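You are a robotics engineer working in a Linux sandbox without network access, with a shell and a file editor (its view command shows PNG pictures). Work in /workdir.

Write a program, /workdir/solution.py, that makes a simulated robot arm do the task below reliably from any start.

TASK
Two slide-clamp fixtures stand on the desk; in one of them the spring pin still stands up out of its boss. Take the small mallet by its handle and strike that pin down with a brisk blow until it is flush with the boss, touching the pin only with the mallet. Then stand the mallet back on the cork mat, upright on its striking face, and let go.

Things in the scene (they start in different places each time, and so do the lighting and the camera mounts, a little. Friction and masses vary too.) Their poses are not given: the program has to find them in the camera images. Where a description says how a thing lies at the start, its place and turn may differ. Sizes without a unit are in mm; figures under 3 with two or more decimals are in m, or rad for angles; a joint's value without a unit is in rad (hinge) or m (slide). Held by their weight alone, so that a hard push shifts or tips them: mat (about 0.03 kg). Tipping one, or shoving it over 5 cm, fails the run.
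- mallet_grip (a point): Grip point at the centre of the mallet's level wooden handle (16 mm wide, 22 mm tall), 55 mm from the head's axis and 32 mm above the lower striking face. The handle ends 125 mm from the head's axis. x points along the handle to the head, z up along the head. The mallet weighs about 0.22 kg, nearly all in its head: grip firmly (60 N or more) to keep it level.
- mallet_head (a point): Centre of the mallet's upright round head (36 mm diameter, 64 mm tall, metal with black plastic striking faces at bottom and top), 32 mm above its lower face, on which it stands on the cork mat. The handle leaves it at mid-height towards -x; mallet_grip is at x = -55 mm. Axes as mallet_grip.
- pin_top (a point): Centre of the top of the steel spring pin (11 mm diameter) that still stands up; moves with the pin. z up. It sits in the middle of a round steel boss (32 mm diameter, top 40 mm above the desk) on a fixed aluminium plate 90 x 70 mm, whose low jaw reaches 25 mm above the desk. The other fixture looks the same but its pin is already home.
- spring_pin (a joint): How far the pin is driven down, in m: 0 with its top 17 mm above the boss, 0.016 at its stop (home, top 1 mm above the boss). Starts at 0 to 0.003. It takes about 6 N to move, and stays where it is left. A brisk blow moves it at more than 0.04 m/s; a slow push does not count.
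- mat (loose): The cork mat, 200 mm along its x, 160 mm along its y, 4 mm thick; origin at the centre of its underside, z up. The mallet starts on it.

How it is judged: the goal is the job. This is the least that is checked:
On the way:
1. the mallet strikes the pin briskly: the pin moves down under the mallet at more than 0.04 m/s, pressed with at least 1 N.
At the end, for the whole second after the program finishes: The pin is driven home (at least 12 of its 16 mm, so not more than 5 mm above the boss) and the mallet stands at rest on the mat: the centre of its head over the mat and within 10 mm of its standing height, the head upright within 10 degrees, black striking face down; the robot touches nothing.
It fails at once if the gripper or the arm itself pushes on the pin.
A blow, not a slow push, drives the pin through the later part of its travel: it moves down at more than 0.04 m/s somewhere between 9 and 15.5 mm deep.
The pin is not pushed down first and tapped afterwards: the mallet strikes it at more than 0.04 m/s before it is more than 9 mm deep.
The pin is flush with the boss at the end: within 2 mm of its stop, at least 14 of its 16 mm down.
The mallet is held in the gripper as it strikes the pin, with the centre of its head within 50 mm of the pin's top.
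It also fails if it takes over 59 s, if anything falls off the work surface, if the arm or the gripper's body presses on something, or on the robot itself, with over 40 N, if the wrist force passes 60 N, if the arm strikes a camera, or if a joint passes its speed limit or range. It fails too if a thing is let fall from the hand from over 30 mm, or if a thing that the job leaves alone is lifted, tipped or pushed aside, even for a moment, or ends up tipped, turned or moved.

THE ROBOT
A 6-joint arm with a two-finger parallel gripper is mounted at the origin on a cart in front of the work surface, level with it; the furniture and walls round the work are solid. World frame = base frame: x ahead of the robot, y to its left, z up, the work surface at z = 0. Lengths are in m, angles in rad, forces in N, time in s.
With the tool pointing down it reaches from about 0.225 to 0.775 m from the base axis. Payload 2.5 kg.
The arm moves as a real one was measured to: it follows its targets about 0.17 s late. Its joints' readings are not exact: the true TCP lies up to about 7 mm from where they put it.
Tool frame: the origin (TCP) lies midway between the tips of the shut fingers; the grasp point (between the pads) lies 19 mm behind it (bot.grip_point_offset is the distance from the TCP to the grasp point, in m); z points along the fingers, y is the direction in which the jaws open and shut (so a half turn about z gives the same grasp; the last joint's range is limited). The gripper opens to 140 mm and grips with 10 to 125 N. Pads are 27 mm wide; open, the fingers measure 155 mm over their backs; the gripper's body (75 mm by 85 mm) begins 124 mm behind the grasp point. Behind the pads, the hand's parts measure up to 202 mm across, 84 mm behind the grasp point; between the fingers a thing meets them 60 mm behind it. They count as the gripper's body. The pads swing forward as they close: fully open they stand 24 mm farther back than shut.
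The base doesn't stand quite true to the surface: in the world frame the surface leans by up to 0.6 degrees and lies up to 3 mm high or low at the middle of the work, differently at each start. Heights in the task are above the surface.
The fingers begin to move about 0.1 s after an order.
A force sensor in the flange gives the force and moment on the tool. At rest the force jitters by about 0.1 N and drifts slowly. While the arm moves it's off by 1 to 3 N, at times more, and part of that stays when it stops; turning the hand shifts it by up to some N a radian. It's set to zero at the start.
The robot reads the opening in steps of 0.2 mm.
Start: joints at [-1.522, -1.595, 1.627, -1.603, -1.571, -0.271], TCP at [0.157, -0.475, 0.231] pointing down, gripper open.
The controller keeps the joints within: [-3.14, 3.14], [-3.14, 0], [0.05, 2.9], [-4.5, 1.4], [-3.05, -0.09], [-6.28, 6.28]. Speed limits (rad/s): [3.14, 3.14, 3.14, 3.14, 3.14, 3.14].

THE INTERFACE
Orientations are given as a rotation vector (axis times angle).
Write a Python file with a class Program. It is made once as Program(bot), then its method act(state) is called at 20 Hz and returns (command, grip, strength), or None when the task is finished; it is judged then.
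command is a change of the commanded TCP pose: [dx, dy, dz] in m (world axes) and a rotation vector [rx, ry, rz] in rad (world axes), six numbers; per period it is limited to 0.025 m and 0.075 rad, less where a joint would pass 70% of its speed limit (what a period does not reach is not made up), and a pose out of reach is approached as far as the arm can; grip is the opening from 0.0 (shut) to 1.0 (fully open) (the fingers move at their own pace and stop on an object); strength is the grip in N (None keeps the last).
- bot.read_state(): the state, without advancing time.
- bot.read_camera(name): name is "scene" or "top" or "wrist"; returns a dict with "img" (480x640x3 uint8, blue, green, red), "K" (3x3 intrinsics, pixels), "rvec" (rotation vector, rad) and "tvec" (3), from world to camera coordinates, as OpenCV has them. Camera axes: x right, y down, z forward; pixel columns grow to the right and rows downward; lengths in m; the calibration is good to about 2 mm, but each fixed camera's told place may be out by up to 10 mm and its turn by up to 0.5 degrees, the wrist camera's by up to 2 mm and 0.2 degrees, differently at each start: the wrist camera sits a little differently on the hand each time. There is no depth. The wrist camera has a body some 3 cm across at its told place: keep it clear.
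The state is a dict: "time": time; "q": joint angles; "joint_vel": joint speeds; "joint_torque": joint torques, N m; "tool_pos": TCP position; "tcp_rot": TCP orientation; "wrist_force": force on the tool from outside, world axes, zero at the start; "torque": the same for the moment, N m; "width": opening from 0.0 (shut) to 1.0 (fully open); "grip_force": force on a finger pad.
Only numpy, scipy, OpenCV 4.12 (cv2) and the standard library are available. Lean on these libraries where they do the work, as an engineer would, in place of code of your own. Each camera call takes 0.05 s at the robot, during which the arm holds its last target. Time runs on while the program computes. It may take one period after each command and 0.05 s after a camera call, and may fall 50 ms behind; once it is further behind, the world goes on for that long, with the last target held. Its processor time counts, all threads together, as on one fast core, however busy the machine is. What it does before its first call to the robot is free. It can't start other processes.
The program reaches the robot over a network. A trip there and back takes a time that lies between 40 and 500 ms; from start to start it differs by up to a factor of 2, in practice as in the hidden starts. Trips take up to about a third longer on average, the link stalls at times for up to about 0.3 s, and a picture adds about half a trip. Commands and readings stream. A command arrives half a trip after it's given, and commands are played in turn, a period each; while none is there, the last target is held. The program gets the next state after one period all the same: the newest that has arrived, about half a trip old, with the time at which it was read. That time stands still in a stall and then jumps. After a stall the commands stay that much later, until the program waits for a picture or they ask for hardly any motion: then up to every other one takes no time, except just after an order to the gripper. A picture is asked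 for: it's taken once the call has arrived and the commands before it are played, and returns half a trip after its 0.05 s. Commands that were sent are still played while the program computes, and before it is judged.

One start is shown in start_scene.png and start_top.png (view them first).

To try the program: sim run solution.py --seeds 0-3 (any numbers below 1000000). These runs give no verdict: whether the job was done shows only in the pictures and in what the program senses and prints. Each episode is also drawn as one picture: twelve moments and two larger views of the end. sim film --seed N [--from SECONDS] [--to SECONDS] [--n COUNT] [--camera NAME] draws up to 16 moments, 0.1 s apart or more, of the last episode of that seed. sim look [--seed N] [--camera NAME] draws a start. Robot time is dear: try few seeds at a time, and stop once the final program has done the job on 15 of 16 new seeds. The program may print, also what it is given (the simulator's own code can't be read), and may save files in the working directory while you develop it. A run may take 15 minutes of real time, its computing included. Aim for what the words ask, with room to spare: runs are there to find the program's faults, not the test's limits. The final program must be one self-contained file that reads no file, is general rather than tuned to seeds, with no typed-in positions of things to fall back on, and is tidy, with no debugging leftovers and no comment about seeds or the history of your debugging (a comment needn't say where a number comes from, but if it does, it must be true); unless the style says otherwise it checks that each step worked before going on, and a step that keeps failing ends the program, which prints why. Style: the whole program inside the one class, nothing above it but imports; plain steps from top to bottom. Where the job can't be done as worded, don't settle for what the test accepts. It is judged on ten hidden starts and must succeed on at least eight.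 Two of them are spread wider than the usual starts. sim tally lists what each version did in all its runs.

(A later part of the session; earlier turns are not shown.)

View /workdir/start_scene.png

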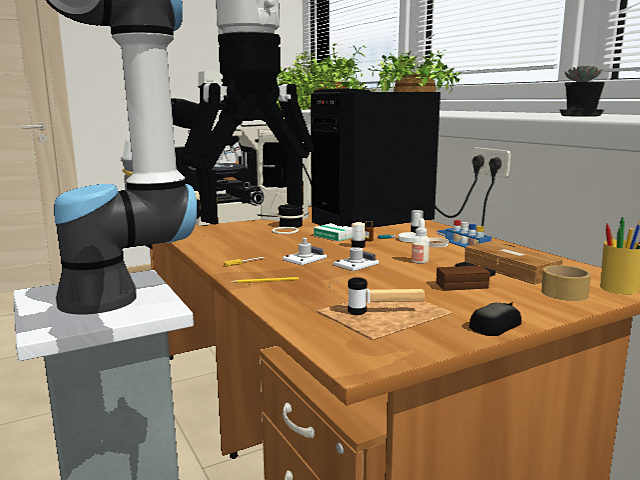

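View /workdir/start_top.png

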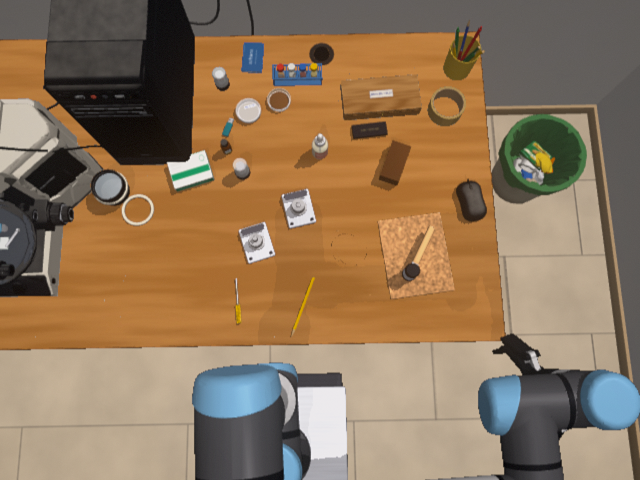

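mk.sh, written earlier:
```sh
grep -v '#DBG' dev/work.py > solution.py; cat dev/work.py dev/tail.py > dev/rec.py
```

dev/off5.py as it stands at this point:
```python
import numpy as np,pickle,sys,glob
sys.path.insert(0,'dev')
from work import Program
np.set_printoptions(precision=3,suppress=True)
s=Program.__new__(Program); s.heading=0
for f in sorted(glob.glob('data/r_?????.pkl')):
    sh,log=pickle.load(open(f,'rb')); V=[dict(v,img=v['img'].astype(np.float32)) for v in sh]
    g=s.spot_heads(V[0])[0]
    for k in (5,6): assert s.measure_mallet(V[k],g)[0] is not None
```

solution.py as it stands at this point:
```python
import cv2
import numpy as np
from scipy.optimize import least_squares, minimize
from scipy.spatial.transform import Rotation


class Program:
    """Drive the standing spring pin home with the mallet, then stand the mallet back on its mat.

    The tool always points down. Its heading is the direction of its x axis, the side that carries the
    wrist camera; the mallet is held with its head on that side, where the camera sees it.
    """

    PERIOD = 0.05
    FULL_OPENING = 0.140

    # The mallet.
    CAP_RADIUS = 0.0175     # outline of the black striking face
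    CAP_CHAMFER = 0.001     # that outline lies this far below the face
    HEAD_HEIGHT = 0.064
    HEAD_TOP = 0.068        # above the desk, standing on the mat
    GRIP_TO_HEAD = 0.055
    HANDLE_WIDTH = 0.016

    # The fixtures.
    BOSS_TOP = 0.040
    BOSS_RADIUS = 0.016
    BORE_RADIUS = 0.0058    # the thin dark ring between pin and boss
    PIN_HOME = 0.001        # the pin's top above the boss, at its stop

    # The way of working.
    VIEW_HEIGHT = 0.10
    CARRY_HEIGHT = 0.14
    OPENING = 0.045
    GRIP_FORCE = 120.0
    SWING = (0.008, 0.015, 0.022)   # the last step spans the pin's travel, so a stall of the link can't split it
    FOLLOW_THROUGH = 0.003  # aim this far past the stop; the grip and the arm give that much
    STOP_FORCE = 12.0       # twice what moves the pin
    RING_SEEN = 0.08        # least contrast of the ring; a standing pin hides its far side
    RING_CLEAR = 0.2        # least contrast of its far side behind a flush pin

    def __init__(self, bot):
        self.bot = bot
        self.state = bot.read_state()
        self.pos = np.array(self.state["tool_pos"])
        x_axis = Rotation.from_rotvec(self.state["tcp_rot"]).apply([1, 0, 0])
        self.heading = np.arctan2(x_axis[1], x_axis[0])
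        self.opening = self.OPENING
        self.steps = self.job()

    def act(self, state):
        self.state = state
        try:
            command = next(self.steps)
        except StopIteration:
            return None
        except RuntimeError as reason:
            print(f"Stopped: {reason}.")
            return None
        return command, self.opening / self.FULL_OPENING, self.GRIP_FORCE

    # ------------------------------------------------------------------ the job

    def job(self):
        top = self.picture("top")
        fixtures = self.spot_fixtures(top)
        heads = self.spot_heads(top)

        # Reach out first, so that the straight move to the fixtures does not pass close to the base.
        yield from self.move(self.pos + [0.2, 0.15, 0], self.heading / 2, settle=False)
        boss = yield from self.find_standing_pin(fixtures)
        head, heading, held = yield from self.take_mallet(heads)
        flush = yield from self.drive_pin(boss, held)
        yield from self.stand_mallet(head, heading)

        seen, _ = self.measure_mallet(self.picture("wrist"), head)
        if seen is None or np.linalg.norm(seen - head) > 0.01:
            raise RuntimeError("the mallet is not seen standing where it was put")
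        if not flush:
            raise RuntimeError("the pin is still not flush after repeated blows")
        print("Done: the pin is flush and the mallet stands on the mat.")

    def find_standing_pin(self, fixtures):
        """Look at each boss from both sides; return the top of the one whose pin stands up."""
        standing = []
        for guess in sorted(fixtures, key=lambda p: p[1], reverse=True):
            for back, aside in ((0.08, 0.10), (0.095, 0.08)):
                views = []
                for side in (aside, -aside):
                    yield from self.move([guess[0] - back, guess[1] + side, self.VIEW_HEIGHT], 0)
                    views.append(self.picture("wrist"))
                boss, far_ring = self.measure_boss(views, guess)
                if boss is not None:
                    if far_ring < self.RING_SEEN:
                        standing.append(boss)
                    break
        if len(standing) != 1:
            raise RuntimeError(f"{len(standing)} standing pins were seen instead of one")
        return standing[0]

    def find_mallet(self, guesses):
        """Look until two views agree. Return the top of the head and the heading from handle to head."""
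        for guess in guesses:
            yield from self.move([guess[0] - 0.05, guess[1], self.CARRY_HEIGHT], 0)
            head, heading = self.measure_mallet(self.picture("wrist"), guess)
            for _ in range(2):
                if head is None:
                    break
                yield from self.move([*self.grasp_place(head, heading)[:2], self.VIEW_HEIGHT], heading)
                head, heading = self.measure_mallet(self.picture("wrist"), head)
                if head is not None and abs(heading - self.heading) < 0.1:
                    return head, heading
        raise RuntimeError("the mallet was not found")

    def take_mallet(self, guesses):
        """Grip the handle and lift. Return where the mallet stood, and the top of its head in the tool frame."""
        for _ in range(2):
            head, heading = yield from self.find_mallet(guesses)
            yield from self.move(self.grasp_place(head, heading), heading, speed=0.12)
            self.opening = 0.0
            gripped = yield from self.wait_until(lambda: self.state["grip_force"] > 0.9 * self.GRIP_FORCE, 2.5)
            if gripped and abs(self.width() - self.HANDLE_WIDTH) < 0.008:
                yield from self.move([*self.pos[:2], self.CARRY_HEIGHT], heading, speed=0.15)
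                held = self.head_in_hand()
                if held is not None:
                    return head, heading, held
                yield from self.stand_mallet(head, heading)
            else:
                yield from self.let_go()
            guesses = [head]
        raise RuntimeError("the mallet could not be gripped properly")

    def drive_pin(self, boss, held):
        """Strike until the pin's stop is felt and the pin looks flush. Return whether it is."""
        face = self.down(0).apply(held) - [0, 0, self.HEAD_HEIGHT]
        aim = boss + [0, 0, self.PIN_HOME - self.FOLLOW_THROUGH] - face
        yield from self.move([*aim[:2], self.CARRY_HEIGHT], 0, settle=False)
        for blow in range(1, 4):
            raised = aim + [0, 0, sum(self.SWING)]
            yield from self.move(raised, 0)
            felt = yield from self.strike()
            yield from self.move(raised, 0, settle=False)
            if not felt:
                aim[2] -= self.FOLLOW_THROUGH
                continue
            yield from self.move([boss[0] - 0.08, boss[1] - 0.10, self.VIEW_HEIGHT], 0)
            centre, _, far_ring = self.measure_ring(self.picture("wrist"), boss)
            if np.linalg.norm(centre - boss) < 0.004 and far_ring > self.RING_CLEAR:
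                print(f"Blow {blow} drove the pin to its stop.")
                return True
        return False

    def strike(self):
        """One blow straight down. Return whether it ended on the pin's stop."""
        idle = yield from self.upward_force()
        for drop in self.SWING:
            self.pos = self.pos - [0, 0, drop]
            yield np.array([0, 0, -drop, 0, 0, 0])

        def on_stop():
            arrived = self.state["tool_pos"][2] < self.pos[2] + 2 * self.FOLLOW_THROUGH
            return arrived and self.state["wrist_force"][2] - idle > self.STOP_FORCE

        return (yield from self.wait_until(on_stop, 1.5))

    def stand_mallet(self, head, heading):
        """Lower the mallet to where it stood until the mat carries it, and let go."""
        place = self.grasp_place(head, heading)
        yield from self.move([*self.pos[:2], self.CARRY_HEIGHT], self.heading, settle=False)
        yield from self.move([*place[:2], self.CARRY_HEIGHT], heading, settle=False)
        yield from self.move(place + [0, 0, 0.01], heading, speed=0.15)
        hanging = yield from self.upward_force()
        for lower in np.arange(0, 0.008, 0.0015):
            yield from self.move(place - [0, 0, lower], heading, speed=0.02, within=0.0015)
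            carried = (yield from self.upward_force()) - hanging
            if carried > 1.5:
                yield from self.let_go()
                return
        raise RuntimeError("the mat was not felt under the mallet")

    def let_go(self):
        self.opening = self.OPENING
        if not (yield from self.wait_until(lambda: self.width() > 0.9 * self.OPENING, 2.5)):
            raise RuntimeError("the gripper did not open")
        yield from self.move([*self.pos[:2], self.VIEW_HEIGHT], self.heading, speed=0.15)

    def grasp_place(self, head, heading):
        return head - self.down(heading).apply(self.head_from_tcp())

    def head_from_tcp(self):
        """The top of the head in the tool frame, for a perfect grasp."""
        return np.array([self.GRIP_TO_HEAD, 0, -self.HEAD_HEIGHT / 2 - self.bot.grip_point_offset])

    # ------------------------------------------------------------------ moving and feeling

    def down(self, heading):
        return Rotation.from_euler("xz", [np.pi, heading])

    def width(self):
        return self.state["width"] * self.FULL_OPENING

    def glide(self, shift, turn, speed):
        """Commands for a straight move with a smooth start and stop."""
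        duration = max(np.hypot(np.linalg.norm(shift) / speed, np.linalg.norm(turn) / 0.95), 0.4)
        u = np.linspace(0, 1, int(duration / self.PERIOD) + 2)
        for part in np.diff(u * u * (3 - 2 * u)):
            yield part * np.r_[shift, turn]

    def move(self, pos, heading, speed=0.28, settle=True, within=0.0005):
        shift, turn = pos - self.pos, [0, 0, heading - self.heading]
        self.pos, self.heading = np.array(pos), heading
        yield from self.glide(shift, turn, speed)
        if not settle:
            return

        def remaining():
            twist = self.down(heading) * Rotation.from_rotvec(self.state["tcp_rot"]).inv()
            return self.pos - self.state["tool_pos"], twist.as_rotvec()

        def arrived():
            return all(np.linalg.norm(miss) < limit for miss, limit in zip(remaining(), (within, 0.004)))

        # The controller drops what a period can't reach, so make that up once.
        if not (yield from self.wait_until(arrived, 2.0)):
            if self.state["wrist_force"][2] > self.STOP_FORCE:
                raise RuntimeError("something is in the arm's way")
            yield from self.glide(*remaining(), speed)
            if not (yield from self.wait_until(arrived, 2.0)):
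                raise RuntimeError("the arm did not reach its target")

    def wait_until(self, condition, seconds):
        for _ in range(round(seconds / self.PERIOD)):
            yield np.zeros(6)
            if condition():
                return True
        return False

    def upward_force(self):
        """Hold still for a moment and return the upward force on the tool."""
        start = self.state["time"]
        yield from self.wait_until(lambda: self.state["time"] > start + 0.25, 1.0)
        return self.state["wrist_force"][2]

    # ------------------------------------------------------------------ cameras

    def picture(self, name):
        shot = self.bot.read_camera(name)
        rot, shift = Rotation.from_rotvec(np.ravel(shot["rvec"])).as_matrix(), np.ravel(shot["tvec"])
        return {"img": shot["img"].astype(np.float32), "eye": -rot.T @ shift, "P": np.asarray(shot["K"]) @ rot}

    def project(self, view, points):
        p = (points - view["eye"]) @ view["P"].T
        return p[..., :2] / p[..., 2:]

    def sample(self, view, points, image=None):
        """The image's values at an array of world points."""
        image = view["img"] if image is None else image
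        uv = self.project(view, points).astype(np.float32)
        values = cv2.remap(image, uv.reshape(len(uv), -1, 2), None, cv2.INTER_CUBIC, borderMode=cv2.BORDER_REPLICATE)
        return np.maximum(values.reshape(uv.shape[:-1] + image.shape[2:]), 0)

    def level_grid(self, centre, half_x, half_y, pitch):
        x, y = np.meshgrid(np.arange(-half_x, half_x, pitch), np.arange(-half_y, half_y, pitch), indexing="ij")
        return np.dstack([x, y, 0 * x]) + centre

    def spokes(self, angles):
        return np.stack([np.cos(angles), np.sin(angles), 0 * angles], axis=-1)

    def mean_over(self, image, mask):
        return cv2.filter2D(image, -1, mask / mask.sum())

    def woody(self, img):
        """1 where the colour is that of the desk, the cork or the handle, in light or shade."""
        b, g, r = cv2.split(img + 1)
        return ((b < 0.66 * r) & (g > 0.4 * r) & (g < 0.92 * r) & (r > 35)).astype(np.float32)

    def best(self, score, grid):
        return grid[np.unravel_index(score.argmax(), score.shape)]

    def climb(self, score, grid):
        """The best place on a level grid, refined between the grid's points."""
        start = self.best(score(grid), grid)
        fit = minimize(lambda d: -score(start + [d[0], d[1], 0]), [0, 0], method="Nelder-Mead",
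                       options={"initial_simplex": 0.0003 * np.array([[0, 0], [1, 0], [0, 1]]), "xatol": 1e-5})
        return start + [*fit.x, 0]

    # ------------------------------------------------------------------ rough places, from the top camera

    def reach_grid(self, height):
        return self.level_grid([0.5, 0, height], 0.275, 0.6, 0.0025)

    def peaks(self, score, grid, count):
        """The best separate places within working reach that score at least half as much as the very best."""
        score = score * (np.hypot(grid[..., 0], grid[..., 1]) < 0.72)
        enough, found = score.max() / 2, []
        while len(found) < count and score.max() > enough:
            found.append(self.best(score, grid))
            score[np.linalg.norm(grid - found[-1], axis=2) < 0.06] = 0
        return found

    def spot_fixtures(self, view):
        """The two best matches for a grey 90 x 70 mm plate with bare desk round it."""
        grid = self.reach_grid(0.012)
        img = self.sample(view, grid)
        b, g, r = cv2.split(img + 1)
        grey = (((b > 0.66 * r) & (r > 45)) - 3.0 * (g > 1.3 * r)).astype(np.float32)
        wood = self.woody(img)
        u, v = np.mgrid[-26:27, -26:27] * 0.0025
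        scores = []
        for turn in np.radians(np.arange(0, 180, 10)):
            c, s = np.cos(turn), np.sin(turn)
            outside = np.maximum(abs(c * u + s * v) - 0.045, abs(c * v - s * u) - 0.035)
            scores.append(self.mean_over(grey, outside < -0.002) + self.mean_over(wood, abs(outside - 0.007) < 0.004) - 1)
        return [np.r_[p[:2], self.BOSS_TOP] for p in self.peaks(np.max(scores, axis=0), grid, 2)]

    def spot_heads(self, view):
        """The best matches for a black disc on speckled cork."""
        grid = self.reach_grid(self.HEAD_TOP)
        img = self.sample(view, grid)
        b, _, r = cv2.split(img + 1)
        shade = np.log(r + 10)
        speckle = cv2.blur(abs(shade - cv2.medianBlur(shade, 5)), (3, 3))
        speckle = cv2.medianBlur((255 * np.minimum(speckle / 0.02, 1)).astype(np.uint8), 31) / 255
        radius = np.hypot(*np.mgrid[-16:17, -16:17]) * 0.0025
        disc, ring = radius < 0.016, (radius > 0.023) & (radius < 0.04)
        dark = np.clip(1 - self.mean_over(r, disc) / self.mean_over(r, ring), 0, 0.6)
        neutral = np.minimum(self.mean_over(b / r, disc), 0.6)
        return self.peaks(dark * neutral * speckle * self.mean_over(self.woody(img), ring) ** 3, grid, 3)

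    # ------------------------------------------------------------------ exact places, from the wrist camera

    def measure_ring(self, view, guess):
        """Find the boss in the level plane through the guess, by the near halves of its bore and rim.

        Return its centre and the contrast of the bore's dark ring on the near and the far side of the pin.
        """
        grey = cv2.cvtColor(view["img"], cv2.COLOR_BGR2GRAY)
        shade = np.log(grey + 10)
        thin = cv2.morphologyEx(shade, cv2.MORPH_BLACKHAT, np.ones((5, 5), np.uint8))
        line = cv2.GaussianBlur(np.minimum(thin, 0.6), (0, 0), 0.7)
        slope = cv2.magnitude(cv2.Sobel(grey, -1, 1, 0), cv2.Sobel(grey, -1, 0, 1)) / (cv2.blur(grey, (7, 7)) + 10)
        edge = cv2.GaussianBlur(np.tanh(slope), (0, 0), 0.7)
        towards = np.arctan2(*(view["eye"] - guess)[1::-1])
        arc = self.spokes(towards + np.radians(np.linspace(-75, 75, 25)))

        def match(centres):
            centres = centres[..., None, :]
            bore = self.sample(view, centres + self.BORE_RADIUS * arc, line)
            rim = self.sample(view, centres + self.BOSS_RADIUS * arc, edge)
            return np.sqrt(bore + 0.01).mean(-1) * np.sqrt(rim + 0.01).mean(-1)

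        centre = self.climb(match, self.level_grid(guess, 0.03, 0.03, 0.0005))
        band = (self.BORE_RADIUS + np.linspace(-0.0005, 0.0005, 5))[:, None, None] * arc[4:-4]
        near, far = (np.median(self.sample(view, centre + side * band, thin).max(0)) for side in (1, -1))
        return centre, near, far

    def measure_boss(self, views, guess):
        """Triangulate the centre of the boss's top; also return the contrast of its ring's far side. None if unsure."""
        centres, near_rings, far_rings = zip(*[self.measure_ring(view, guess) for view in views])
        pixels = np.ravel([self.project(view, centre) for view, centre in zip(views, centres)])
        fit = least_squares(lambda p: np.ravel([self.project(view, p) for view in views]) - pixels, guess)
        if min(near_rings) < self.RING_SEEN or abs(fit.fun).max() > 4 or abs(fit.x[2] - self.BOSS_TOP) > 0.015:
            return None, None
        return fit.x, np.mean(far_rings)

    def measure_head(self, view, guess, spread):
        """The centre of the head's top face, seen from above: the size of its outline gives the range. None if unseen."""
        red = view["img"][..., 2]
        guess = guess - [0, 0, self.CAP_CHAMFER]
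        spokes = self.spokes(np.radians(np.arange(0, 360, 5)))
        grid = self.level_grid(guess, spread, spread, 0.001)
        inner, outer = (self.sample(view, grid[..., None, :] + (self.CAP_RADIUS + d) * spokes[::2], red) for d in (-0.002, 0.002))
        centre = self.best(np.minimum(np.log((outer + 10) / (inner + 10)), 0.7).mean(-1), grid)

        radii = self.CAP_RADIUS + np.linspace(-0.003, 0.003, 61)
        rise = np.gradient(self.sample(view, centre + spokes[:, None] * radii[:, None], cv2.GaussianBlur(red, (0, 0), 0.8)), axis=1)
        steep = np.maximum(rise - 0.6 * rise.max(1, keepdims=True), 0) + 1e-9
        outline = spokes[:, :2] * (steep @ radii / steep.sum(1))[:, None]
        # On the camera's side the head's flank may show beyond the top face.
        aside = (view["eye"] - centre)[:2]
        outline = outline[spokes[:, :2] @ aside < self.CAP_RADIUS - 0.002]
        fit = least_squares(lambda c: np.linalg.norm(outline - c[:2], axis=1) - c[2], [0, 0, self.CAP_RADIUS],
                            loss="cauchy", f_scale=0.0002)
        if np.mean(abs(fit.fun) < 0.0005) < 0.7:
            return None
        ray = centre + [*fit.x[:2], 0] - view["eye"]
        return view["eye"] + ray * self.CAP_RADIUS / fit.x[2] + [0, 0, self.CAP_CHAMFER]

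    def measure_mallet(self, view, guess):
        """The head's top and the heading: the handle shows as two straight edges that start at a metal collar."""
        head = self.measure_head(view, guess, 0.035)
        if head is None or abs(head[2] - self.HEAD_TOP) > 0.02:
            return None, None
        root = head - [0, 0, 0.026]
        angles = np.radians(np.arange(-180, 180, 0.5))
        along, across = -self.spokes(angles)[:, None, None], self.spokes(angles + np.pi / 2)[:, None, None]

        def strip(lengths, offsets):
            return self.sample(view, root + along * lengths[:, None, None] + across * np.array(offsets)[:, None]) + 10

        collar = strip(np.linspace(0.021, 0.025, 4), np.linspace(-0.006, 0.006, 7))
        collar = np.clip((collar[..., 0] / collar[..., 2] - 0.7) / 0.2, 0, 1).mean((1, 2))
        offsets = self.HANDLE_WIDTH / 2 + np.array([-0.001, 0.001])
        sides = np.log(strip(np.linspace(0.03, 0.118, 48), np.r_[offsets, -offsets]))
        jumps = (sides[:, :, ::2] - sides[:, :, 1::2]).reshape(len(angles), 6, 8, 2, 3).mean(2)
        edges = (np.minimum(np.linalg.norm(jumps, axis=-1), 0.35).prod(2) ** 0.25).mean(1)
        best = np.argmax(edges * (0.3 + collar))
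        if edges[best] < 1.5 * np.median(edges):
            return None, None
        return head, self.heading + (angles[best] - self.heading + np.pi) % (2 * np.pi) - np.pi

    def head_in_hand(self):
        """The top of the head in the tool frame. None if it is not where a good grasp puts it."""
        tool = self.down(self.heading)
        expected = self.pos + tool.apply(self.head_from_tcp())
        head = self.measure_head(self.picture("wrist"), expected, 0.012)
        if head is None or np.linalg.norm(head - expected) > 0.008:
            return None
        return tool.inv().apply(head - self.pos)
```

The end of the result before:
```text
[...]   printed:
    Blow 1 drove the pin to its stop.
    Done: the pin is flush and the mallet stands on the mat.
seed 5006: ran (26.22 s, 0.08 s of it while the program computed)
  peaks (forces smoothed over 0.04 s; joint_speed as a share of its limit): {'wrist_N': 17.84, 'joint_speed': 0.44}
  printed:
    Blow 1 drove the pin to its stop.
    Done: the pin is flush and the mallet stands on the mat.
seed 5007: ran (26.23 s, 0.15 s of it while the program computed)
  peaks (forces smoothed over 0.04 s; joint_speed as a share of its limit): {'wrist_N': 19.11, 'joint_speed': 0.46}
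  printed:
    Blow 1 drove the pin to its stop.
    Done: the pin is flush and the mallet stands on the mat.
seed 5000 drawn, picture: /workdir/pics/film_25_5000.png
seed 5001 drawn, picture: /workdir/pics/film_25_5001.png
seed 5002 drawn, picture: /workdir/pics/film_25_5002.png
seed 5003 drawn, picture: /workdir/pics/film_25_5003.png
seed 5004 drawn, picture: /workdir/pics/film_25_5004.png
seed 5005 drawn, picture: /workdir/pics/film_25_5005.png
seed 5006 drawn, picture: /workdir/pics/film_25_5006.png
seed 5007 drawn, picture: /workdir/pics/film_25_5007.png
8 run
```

```bash
cd /workdir; mkdir -p data/new; sed -i "s#data/r_%d#data/new/r_%d#" dev/tail.py; sh dev/mk.sh; sim run dev/rec.py --seeds 5000,5002; python3 -c "
import cv2,numpy as np,pickle,glob
rows=[]
for f in sorted(glob.glob('data/new/*.pkl')):
    print(f);sh,log=pickle.load(open(f,'rb'));im=[v['img'][:300] for v in sh[1:7]]
    rows+=[np.hstack(im[:3]),np.hstack(im[3:])]
cv2.imwrite('m.png',np.vstack(rows))"
```

View /workdir/m.png

```text
seed 5000: ran (11.79 s, 0.1 s of it while the program computed)
  peaks (forces smoothed over 0.04 s; joint_speed as a share of its limit): {'wrist_N': 2.02, 'joint_speed': 0.31}
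  printed:
    boss [0.4877 0.9226] [0.3187 0.5106] [0.5237 0.1529 0.04  ] 0.01758067560322729 5.3917
    boss [0.0537 0.2391] [0.0021 0.0045] [ 0.4874 -0.1506  0.0409] 0.821373132969569 7.8167
    boss [0.0704 0.1306] [0.0051 0.0036] [ 0.4874 -0.1507  0.0412] 0.8348881702917907 10.2917
    Stopped: 0 standing pins were seen instead of one.
    data/new/r_67062.pkl
seed 5002: ran (11.71 s, 0.07 s of it while the program computed)
  peaks (forces smoothed over 0.04 s; joint_speed as a share of its limit): {'wrist_N': 2.01, 'joint_speed': 0.29}
  printed:
    boss [0.2247 0.0198] [0.0038 0.0022] [0.5626 0.0956 0.0435] 0.7713193585519491 5.2583
    boss [0.095  0.0434] [0.0009 0.0009] [0.5628 0.0956 0.044 ] 0.7308948158172797 7.8083
    boss [0.8532 0.7961] [0.4515 0.4648] [ 0.5117 -0.0914  0.0415] 1.3023737024893904 10.1917
    Stopped: 0 standing pins were seen instead of one.
    data/new/r_30912.pkl
seed 5000 drawn, picture: /workdir/pics/film_27_5000.png
seed 5002 drawn, picture: /workdir/pics/film_27_5002.png
2 run
data/new/r_30912.pkl
data/new/r_67062.pkl
```

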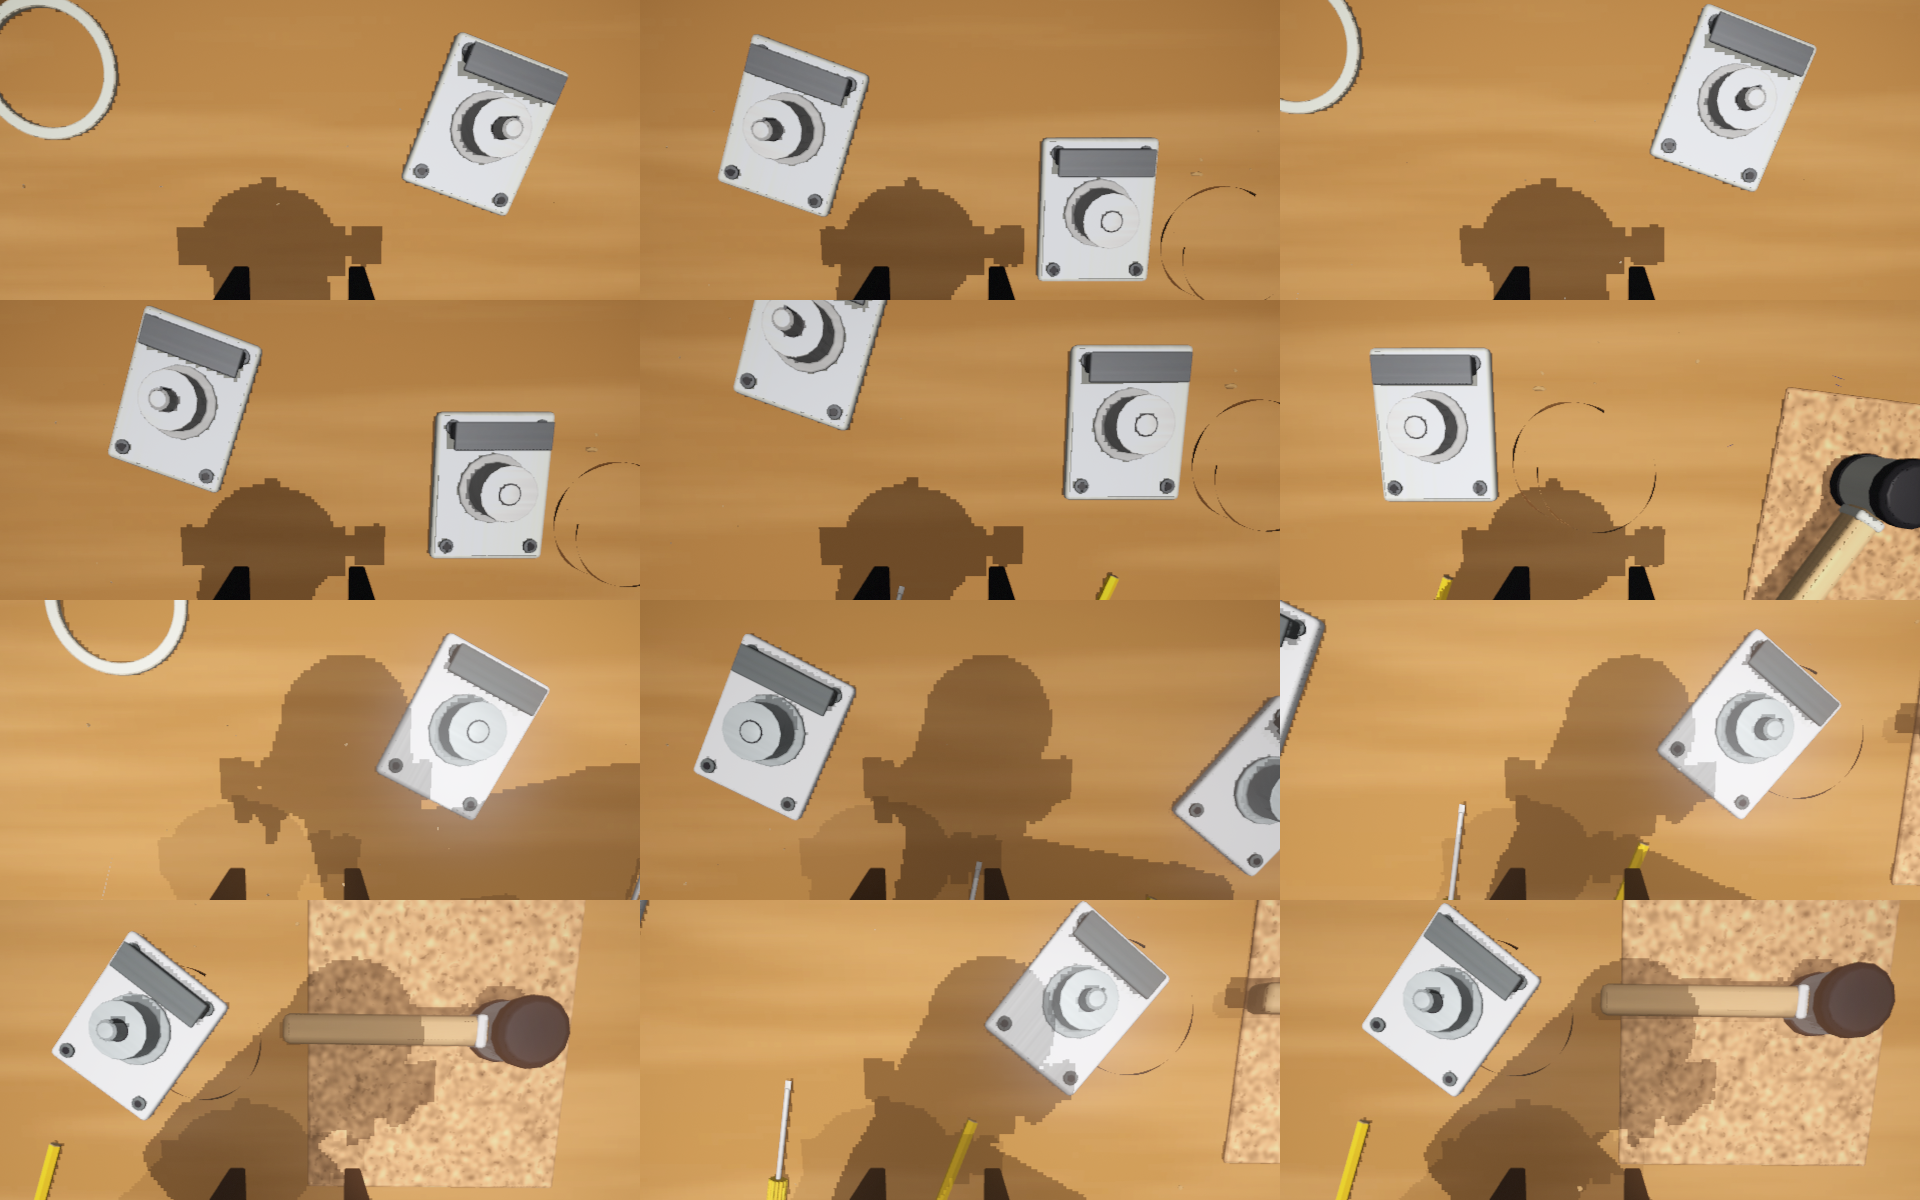

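```bash
cd /workdir; cp solution.py dev/old.py; python3 - <<'E'
s=open('dev/work.py').read()
def rep(a,b):
    global s
    assert a in s,a
    s=s.replace(a,b)
a=s.index("    def measure_ring("); b=s.index("    def measure_boss(")
s=s[:a]+'''    def measure_ring(self, view, guess):
        """Find the boss in the level plane through the guess, by the edges of its bore and rim on the near side.

        Return its centre, the contrast of the bore's near edge, and that of the thin dark ring behind the pin.
        """
        grey = cv2.cvtColor(view["img"], cv2.COLOR_BGR2GRAY)
        smooth = cv2.GaussianBlur(grey, (0, 0), 0.6)
        towards = np.arctan2(*(view["eye"] - guess)[1::-1])
        arc = self.spokes(towards + np.radians(np.linspace(-75, 75, 25)))

        def rise(centres, radius):
            inner, outer = (self.sample(view, centres[..., None, :] + (radius + d) * arc, smooth) for d in (-0.0005, 0.0005))
            return 2 * (outer - inner) / (outer + inner + 20)

        def match(centres):
            bore, rim = np.maximum(rise(centres, self.BORE_RADIUS), 0), abs(rise(centres, self.BOSS_RADIUS))
            return np.sqrt(bore).mean(-1) * np.sqrt(rim).mean(-1)

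        centre = self.climb(match, self.level_grid(guess, 0.03, 0.03, 0.0005))
        thin = cv2.morphologyEx(np.log(grey + 10), cv2.MORPH_BLACKHAT, np.ones((5, 5), np.uint8))
        band = (self.BORE_RADIUS + np.linspace(-0.001, 0.0002, 6))[:, None, None] * arc[4:-4]
        return centre, np.median(rise(centre, self.BORE_RADIUS)), np.median(self.sample(view, centre - band, thin).max(0))

'''+s[b:]
rep("BORE_RADIUS = 0.0058    # the thin dark ring between pin and boss","BORE_RADIUS = 0.0062    # outer edge of the thin dark ring between pin and boss")
rep("near_rings","near_edges")
open('dev/work.py','w').write(s)
E
sh dev/mk.sh; cat > dev/off6.py <<'E'
import numpy as np,pickle,sys,glob
sys.path.insert(0,'dev');sys.path.insert(0,'.')
import solution,old
np.set_printoptions(precision=2,suppress=True,linewidth=200)
s=solution.Program.__new__(solution.Program);o=old.Program.__new__(old.Program);o.RING_SEEN=-1
for f in sorted(glob.glob('data/r_?????.pkl')+glob.glob('data/new/*')):
    sh,log=pickle.load(open(f,'rb')); V=[dict(v,img=v['img'].astype(np.float32)) for v in sh]
    F=s.spot_fixtures(V[0])
    fz=max(a['wrist_force'][2] for a,_ in log)
    for k in ((1,3,5) if 'new' in f else (1,3)):
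        mid=(V[k]['eye']+V[k+1]['eye'])/2; g=min(F,key=lambda p:np.linalg.norm((p-mid)[:2]))
        b,far=s.measure_boss(V[k:k+2],g); b0,_=o.measure_boss(V[k:k+2],g)
        r=np.array([s.measure_ring(v,g)[1:] for v in V[k:k+2]]).T
        ex=''
        if far<0.1 and 'new' not in f:
            c,n,fr=s.measure_ring(V[8],b); ex=f'Fmax {fz:.0f} after {1000*(c-b)[:2]} {fr:.2f}'
        print(f[-9:],'near',r[0],'far',r[1],'new-old',1000*(b-b0),ex)
E
python3 dev/off6.py
```

```text
30912.pkl near [0.74 0.68] far [0. 0.] new-old [-0.   -0.1  -1.21] 
30912.pkl near [0.74 0.66] far [0. 0.] new-old [ 0.05 -0.12 -1.81] 
30912.pkl near [0.51 0.49] far [0.51 0.48] new-old [-0.03  0.03 -0.66] 
67062.pkl near [0.33 0.56] far [0.32 0.52] new-old [-0.05  0.02 -0.48] 
67062.pkl near [0.42 0.79] far [0. 0.] new-old [ 0.04  0.02 -0.5 ] 
67062.pkl near [0.44 0.79] far [0. 0.] new-old [ 0.1   0.07 -0.77] 
21641.pkl near [0.71 0.63] far [0.01 0.01] new-old [-0.02  0.02 -0.41] Fmax 20 after [-0.13  0.27] 1.43
21641.pkl near [0.55 0.47] far [0.48 0.51] new-old [-0.04  0.02 -0.4 ] 
49530.pkl near [0.49 0.49] far [0.44 0.45] new-old [ 0.01  0.04 -0.43] 
49530.pkl near [0.63 0.64] far [0.   0.01] new-old [-0.01  0.05 -0.53] Fmax 22 after [-0.3   0.34] 1.24
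57285.pkl near [0.52 0.67] far [0.01 0.01] new-old [ 0.04 -0.   -0.43] Fmax 19 after [-0.15  0.43] 1.30
57285.pkl near [0.47 0.55] far [0.65 0.42] new-old [ 0.    0.02 -0.35] 
71486.pkl near [0.78 0.65] far [0.01 0.01] new-old [ 0.02  0.03 -0.5 ] Fmax 14 after [-0.17  0.28] 1.52
71486.pkl near [0.56 0.5 ] far [0.5  0.53] new-old [-0.01  0.02 -0.45] 
71605.pkl near [0.4  0.47] far [0.45 0.41] new-old [ 0.06  0.03 -0.42] 
71605.pkl near [0.49 0.56] far [0.01 0.01] new-old [ 0.01  0.03 -0.39] Fmax 24 after [-0.51  0.33] 1.03
74792.pkl near [0.27 0.39] far [0.28 0.45] new-old [-0.01  0.02 -0.44] 
74792.pkl near [0.27 0.47] far [0.   0.01] new-old [ 0.03  0.02 -0.48] Fmax 14 after [-0.6   0.34] 1.02
78915.pkl near [0.64 0.69] far [0.01 0.01] new-old [-0.01  0.01 -0.4 ] Fmax 16 after [-0.03 -0.01] 1.43
78915.pkl near [0.5  0.58] far [0.54 0.43] new-old [ 0.03  0.01 -0.47] 
88533.pkl near [0.67 0.72] far [0.01 0.01] new-old [ 0.02  0.04 -0.66] Fmax 18 after [0.   0.33] 1.33
88533.pkl near [0.52 0.56] far [0.61 0.52] new-old [ 0.01 -0.   -0.52] 
91071.pkl near [0.52 0.69] far [0.01 0.01] new-old [ 0.02  0.02 -0.46] Fmax 28 after [-0.71  0.28] 1.14
91071.pkl near [0.45 0.48] far [0.53 0.39] new-old [-0.01  0.03 -0.41] 
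96630.pkl near [0.44 0.56] far [0.01 0.01] new-old [ 0.03  0.06 -0.4 ] Fmax 28 after [-0.44  0.3 ] 1.26
96630.pkl near [0.36 0.5 ] far [0.37 0.53] new-old [ 0.04  0.03 -0.38]
```

```bash
cd /workdir; python3 - <<'E'
s=open('dev/work.py').read()
s=s.replace("# least contrast of the ring; a standing pin hides its far side","# least contrast of the ring and its edge; a standing pin hides its far side")
open('dev/work.py','w').write(s)
E
sh dev/mk.sh; sim run solution.py --seeds 5000,5002 | grep -v drawn; sim run solution.py --seeds 6000-6007
```

```text
seed 5000: ran (27.09 s, 0.23 s of it while the program computed)
  peaks (forces smoothed over 0.04 s; joint_speed as a share of its limit): {'wrist_N': 17.25, 'joint_speed': 0.47}
  printed:
    Blow 1 drove the pin to its stop.
    Done: the pin is flush and the mallet stands on the mat.
seed 5002: ran (25.71 s, 0.23 s of it while the program computed)
  peaks (forces smoothed over 0.04 s; joint_speed as a share of its limit): {'wrist_N': 22.21, 'joint_speed': 0.38}
  printed:
    Blow 1 drove the pin to its stop.
    Done: the pin is flush and the mallet stands on the mat.
2 run
seed 6000: ran (32.37 s, 0.31 s of it while the program computed)
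  peaks (forces smoothed over 0.04 s; joint_speed as a share of its limit): {'wrist_N': 13.62, 'joint_speed': 0.48}
  printed:
    Blow 1 drove the pin to its stop.
    Done: the pin is flush and the mallet stands on the mat.
seed 6001: ran (24.75 s, 0.31 s of it while the program computed)
  peaks (forces smoothed over 0.04 s; joint_speed as a share of its limit): {'wrist_N': 25.13, 'joint_speed': 0.32}
  printed:
    Blow 1 drove the pin to its stop.
    Done: the pin is flush and the mallet stands on the mat.
seed 6002: ran (26.46 s, 0.28 s of it while the program computed)
  peaks (forces smoothed over 0.04 s; joint_speed as a share of its limit): {'wrist_N': 28.83, 'joint_speed': 0.42}
  printed:
    Blow 1 drove the pin to its stop.
    Done: the pin is flush and the mallet stands on the mat.
seed 6003: ran (31.57 s, 0.18 s of it while the program computed)
  peaks (forces smoothed over 0.04 s; joint_speed as a share of its limit): {'wrist_N': 17.84, 'joint_speed': 0.47}
  printed:
    Blow 1 drove the pin to its stop.
    Done: the pin is flush and the mallet stands on the mat.
seed 6004: ran (29.98 s, 0.23 s of it while the program computed)
  peaks (forces smoothed over 0.04 s; joint_speed as a share of its limit): {'wrist_N': 21.49, 'joint_speed': 0.47}
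  printed:
    Blow 1 drove the pin to its stop.
    Done: the pin is flush and the mallet stands on the mat.
seed 6005: ran (32.05 s, 0.22 s of it while the program computed)
  peaks (forces smoothed over 0.04 s; joint_speed as a share of its limit): {'wrist_N': 20.84, 'joint_speed': 0.46}
  printed:
    Blow 1 drove the pin to its stop.
    Done: the pin is flush and the mallet stands on the mat.
seed 6006: ran (30.23 s, 0.38 s of it while the program computed)
  peaks (forces smoothed over 0.04 s; joint_speed as a share of its limit): {'wrist_N': 26.75, 'joint_speed': 0.46}
  printed:
    Blow 1 drove the pin to its stop.
    Done: the pin is flush and the mallet stands on the mat.
seed 6007: ran (30.67 s, 0.3 s of it while the program computed)
  peaks (forces smoothed over 0.04 s; joint_speed as a share of its limit): {'wrist_N': 24.63, 'joint_speed': 0.47}
  printed:
    Blow 1 drove the pin to its stop.
    Done: the pin is flush and the mallet stands on the mat.
seed 6000 drawn, picture: /workdir/pics/film_37_6000.png
seed 6001 drawn, picture: /workdir/pics/film_37_6001.png
seed 6002 drawn, picture: /workdir/pics/film_37_6002.png
seed 6003 drawn, picture: /workdir/pics/film_37_6003.png
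seed 6004 drawn, picture: /workdir/pics/film_37_6004.png
seed 6005 drawn, picture: /workdir/pics/film_37_6005.png
seed 6006 drawn, picture: /workdir/pics/film_37_6006.png
seed 6007 drawn, picture: /workdir/pics/film_37_6007.png
8 run
```

```bash
cd /workdir; sim run solution.py --seeds 6008-6015; sim film --seed 6002 --from 15 --to 19 --n 16 --camera scene
```

```text
seed 6008: ran (32.04 s, 0.27 s of it while the program computed)
  peaks (forces smoothed over 0.04 s; joint_speed as a share of its limit): {'wrist_N': 34.63, 'joint_speed': 0.5}
  printed:
    Blow 1 drove the pin to its stop.
    Done: the pin is flush and the mallet stands on the mat.
seed 6009: ran (32.85 s, 0.19 s of it while the program computed)
  peaks (forces smoothed over 0.04 s; joint_speed as a share of its limit): {'wrist_N': 24.24, 'joint_speed': 0.5}
  printed:
    Blow 1 drove the pin to its stop.
    Done: the pin is flush and the mallet stands on the mat.
seed 6010: ran (25.27 s, 0.23 s of it while the program computed)
  peaks (forces smoothed over 0.04 s; joint_speed as a share of its limit): {'wrist_N': 25.46, 'joint_speed': 0.32}
  printed:
    Blow 1 drove the pin to its stop.
    Done: the pin is flush and the mallet stands on the mat.
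seed 6011: ran (28.25 s, 0.33 s of it while the program computed)
  peaks (forces smoothed over 0.04 s; joint_speed as a share of its limit): {'wrist_N': 22.24, 'joint_speed': 0.51}
  printed:
    Blow 1 drove the pin to its stop.
    Done: the pin is flush and the mallet stands on the mat.
seed 6012: ran (26.94 s, 0.25 s of it while the program computed)
  peaks (forces smoothed over 0.04 s; joint_speed as a share of its limit): {'wrist_N': 24.43, 'joint_speed': 0.51}
  printed:
    Blow 1 drove the pin to its stop.
    Done: the pin is flush and the mallet stands on the mat.
seed 6013: ran (30.48 s, 0.33 s of it while the program computed)
  peaks (forces smoothed over 0.04 s; joint_speed as a share of its limit): {'wrist_N': 16.61, 'joint_speed': 0.51}
  printed:
    Blow 1 drove the pin to its stop.
    Done: the pin is flush and the mallet stands on the mat.
seed 6014: ran (29.49 s, 0.24 s of it while the program computed)
  peaks (forces smoothed over 0.04 s; joint_speed as a share of its limit): {'wrist_N': 19.63, 'joint_speed': 0.47}
  printed:
    Blow 1 drove the pin to its stop.
    Done: the pin is flush and the mallet stands on the mat.
seed 6015: ran (25.18 s, 0.23 s of it while the program computed)
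  peaks (forces smoothed over 0.04 s; joint_speed as a share of its limit): {'wrist_N': 24.63, 'joint_speed': 0.46}
  printed:
    Blow 1 drove the pin to its stop.
    Done: the pin is flush and the mallet stands on the mat.
seed 6008 drawn, picture: /workdir/pics/film_45_6008.png
seed 6009 drawn, picture: /workdir/pics/film_45_6009.png
seed 6010 drawn, picture: /workdir/pics/film_45_6010.png
seed 6011 drawn, picture: /workdir/pics/film_45_6011.png
seed 6012 drawn, picture: /workdir/pics/film_45_6012.png
seed 6013 drawn, picture: /workdir/pics/film_45_6013.png
seed 6014 drawn, picture: /workdir/pics/film_45_6014.png
seed 6015 drawn, picture: /workdir/pics/film_45_6015.png
8 run
picture: /workdir/pics/part_0_6002.png
```

```bash
cd /workdir; python3 -c "
import cv2,numpy as np,glob
fs=sorted(glob.glob('pics/film_*_60??.png'),key=lambda f:f[-8:])
im=[cv2.imread(f)[675:] for f in fs]
im=[np.hstack([cv2.resize(i[:,:600],(400,300)),cv2.resize(i[50:350,720:1120],(400,300))]) for i in im]
cv2.imwrite('m.png',np.vstack([np.hstack(im[i:i+2]) for i in range(0,16,2)]))"; sim film --seed 6002 --from 16.4 --to 18.4 --n 16 --camera wrist; sim tally; grep -n -i -e DBG -e seed -e print solution.py; python3 -m pyflakes solution.py 2>/dev/null
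```

View /workdir/m.png

View /workdir/pics/part_0_6002.png

```text
picture: /workdir/pics/part_1_6002.png
version 1, dev/probe0.py: 1 runs, on seeds 1; peak wrist force 0 N, highest fall 0 mm, largest shift of a thing to be left alone 0 mm
version 2, dev/probe1.py: 2 runs, on seeds 12,20; peak wrist force 2 N, highest fall 0 mm, largest shift of a thing to be left alone 0 mm
version 3, dev/rec.py: 1 runs, on seeds 12; peak wrist force 6 N, highest fall 0 mm, largest shift of a thing to be left alone 0 mm
version 4, dev/rec.py: 3 runs, on seeds 2,12,20; peak wrist force 19 N, highest fall 0 mm, largest shift of a thing to be left alone 0 mm
version 5, dev/rec.py: 4 runs, on seeds 11,14,17,23; peak wrist force 20 N, highest fall 0 mm, largest shift of a thing to be left alone 0 mm
version 6, dev/rec.py: 6 runs, on seeds 106,111,117,121,132-133; peak wrist force 28 N, highest fall 0 mm, largest shift of a thing to be left alone 0 mm
version 7, solution.py: 8 runs, on seeds 5000-5007; peak wrist force 21 N, highest fall 0 mm, largest shift of a thing to be left alone 0 mm
version 8, dev/rec.py: 2 runs, on seeds 5000,5002; peak wrist force 2 N, highest fall 0 mm, largest shift of a thing to be left alone 0 mm
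version 9, solution.py as it stands: 18 runs, on seeds 5000,5002,6000-6015; peak wrist force 35 N, highest fall 0 mm, largest shift of a thing to be left alone 0 mm
58:            print(f"Stopped: {reason}.")
81:        print("Done: the pin is flush and the mallet stands on the mat.")
149:                print(f"Blow {blow} drove the pin to its stop.")
```

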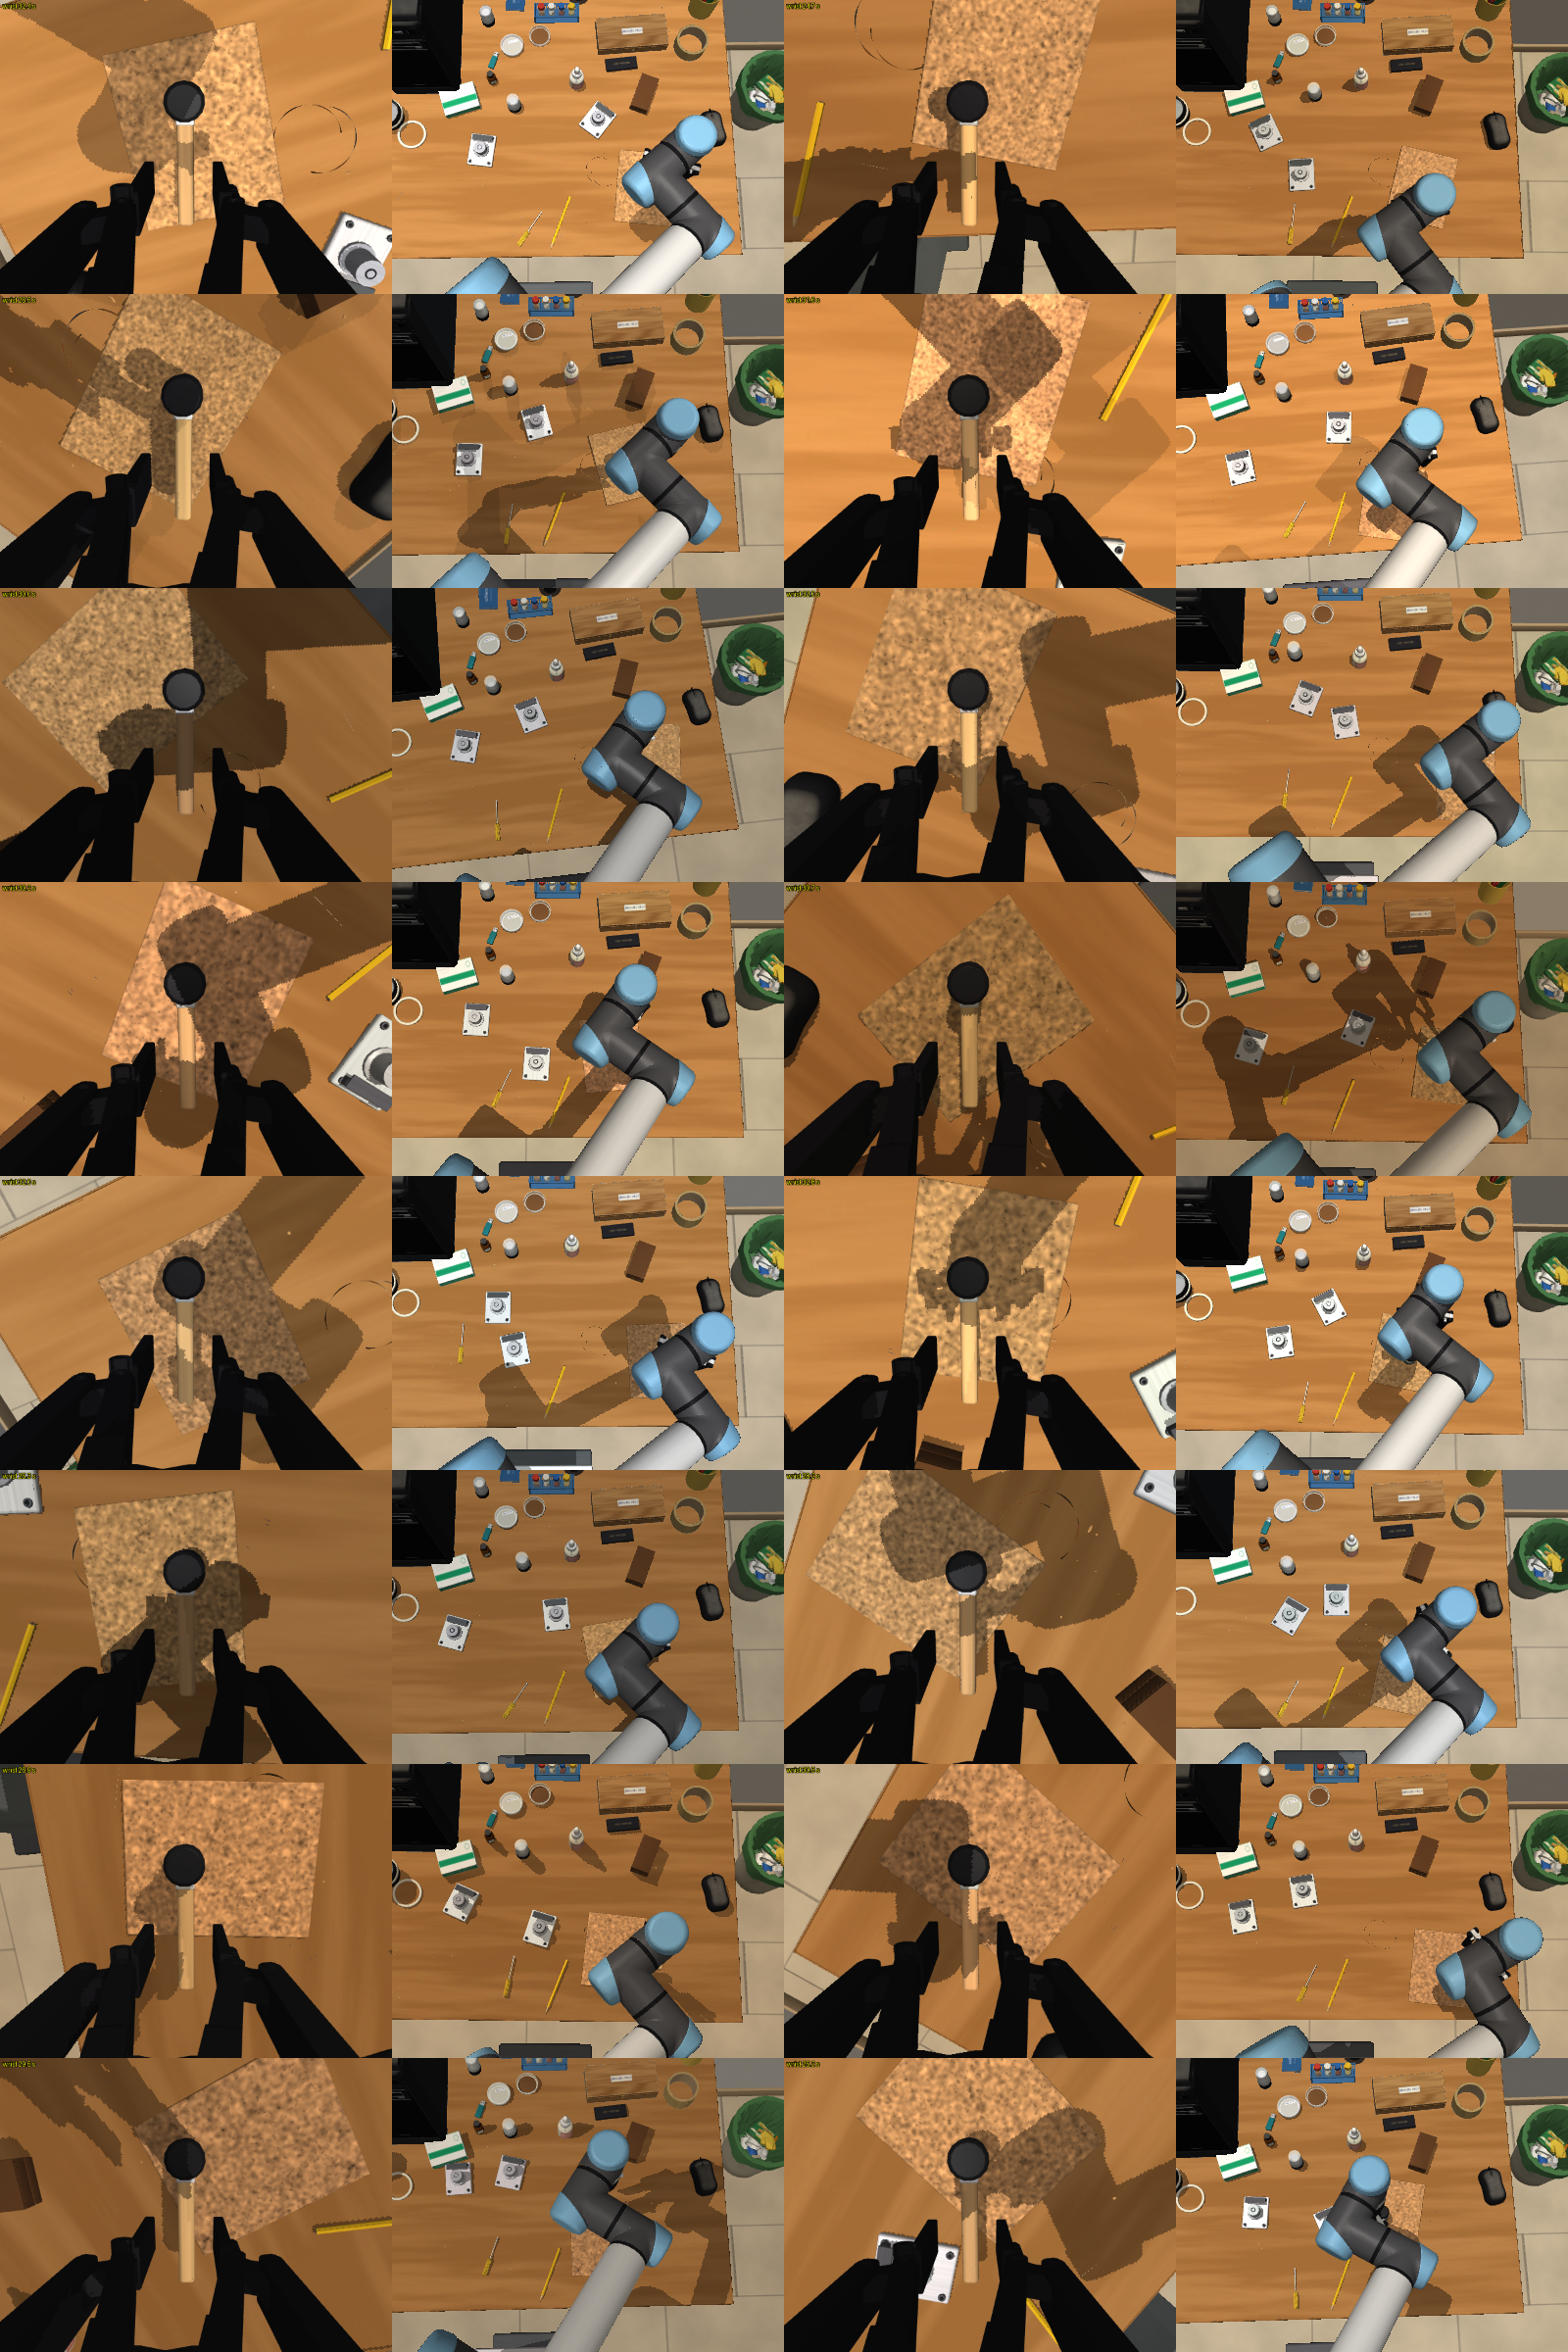

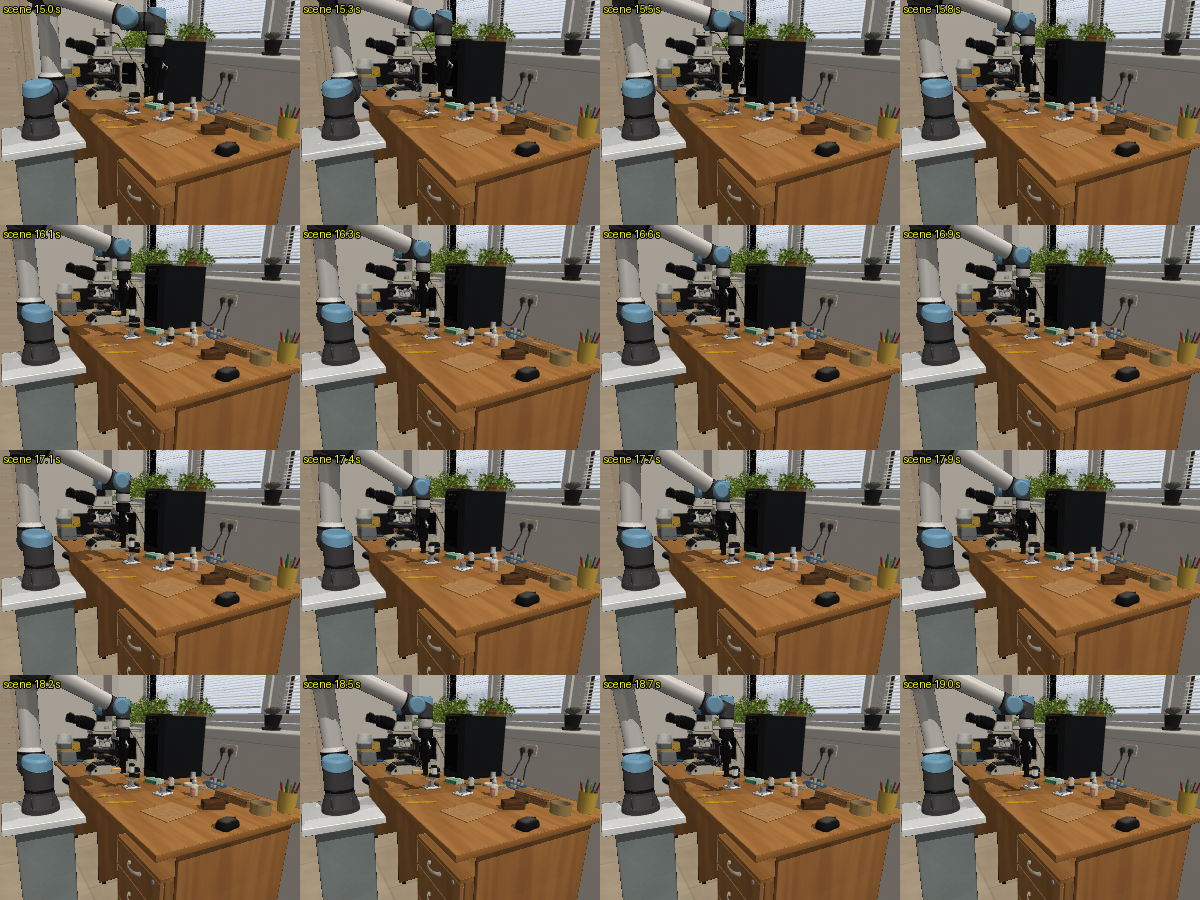

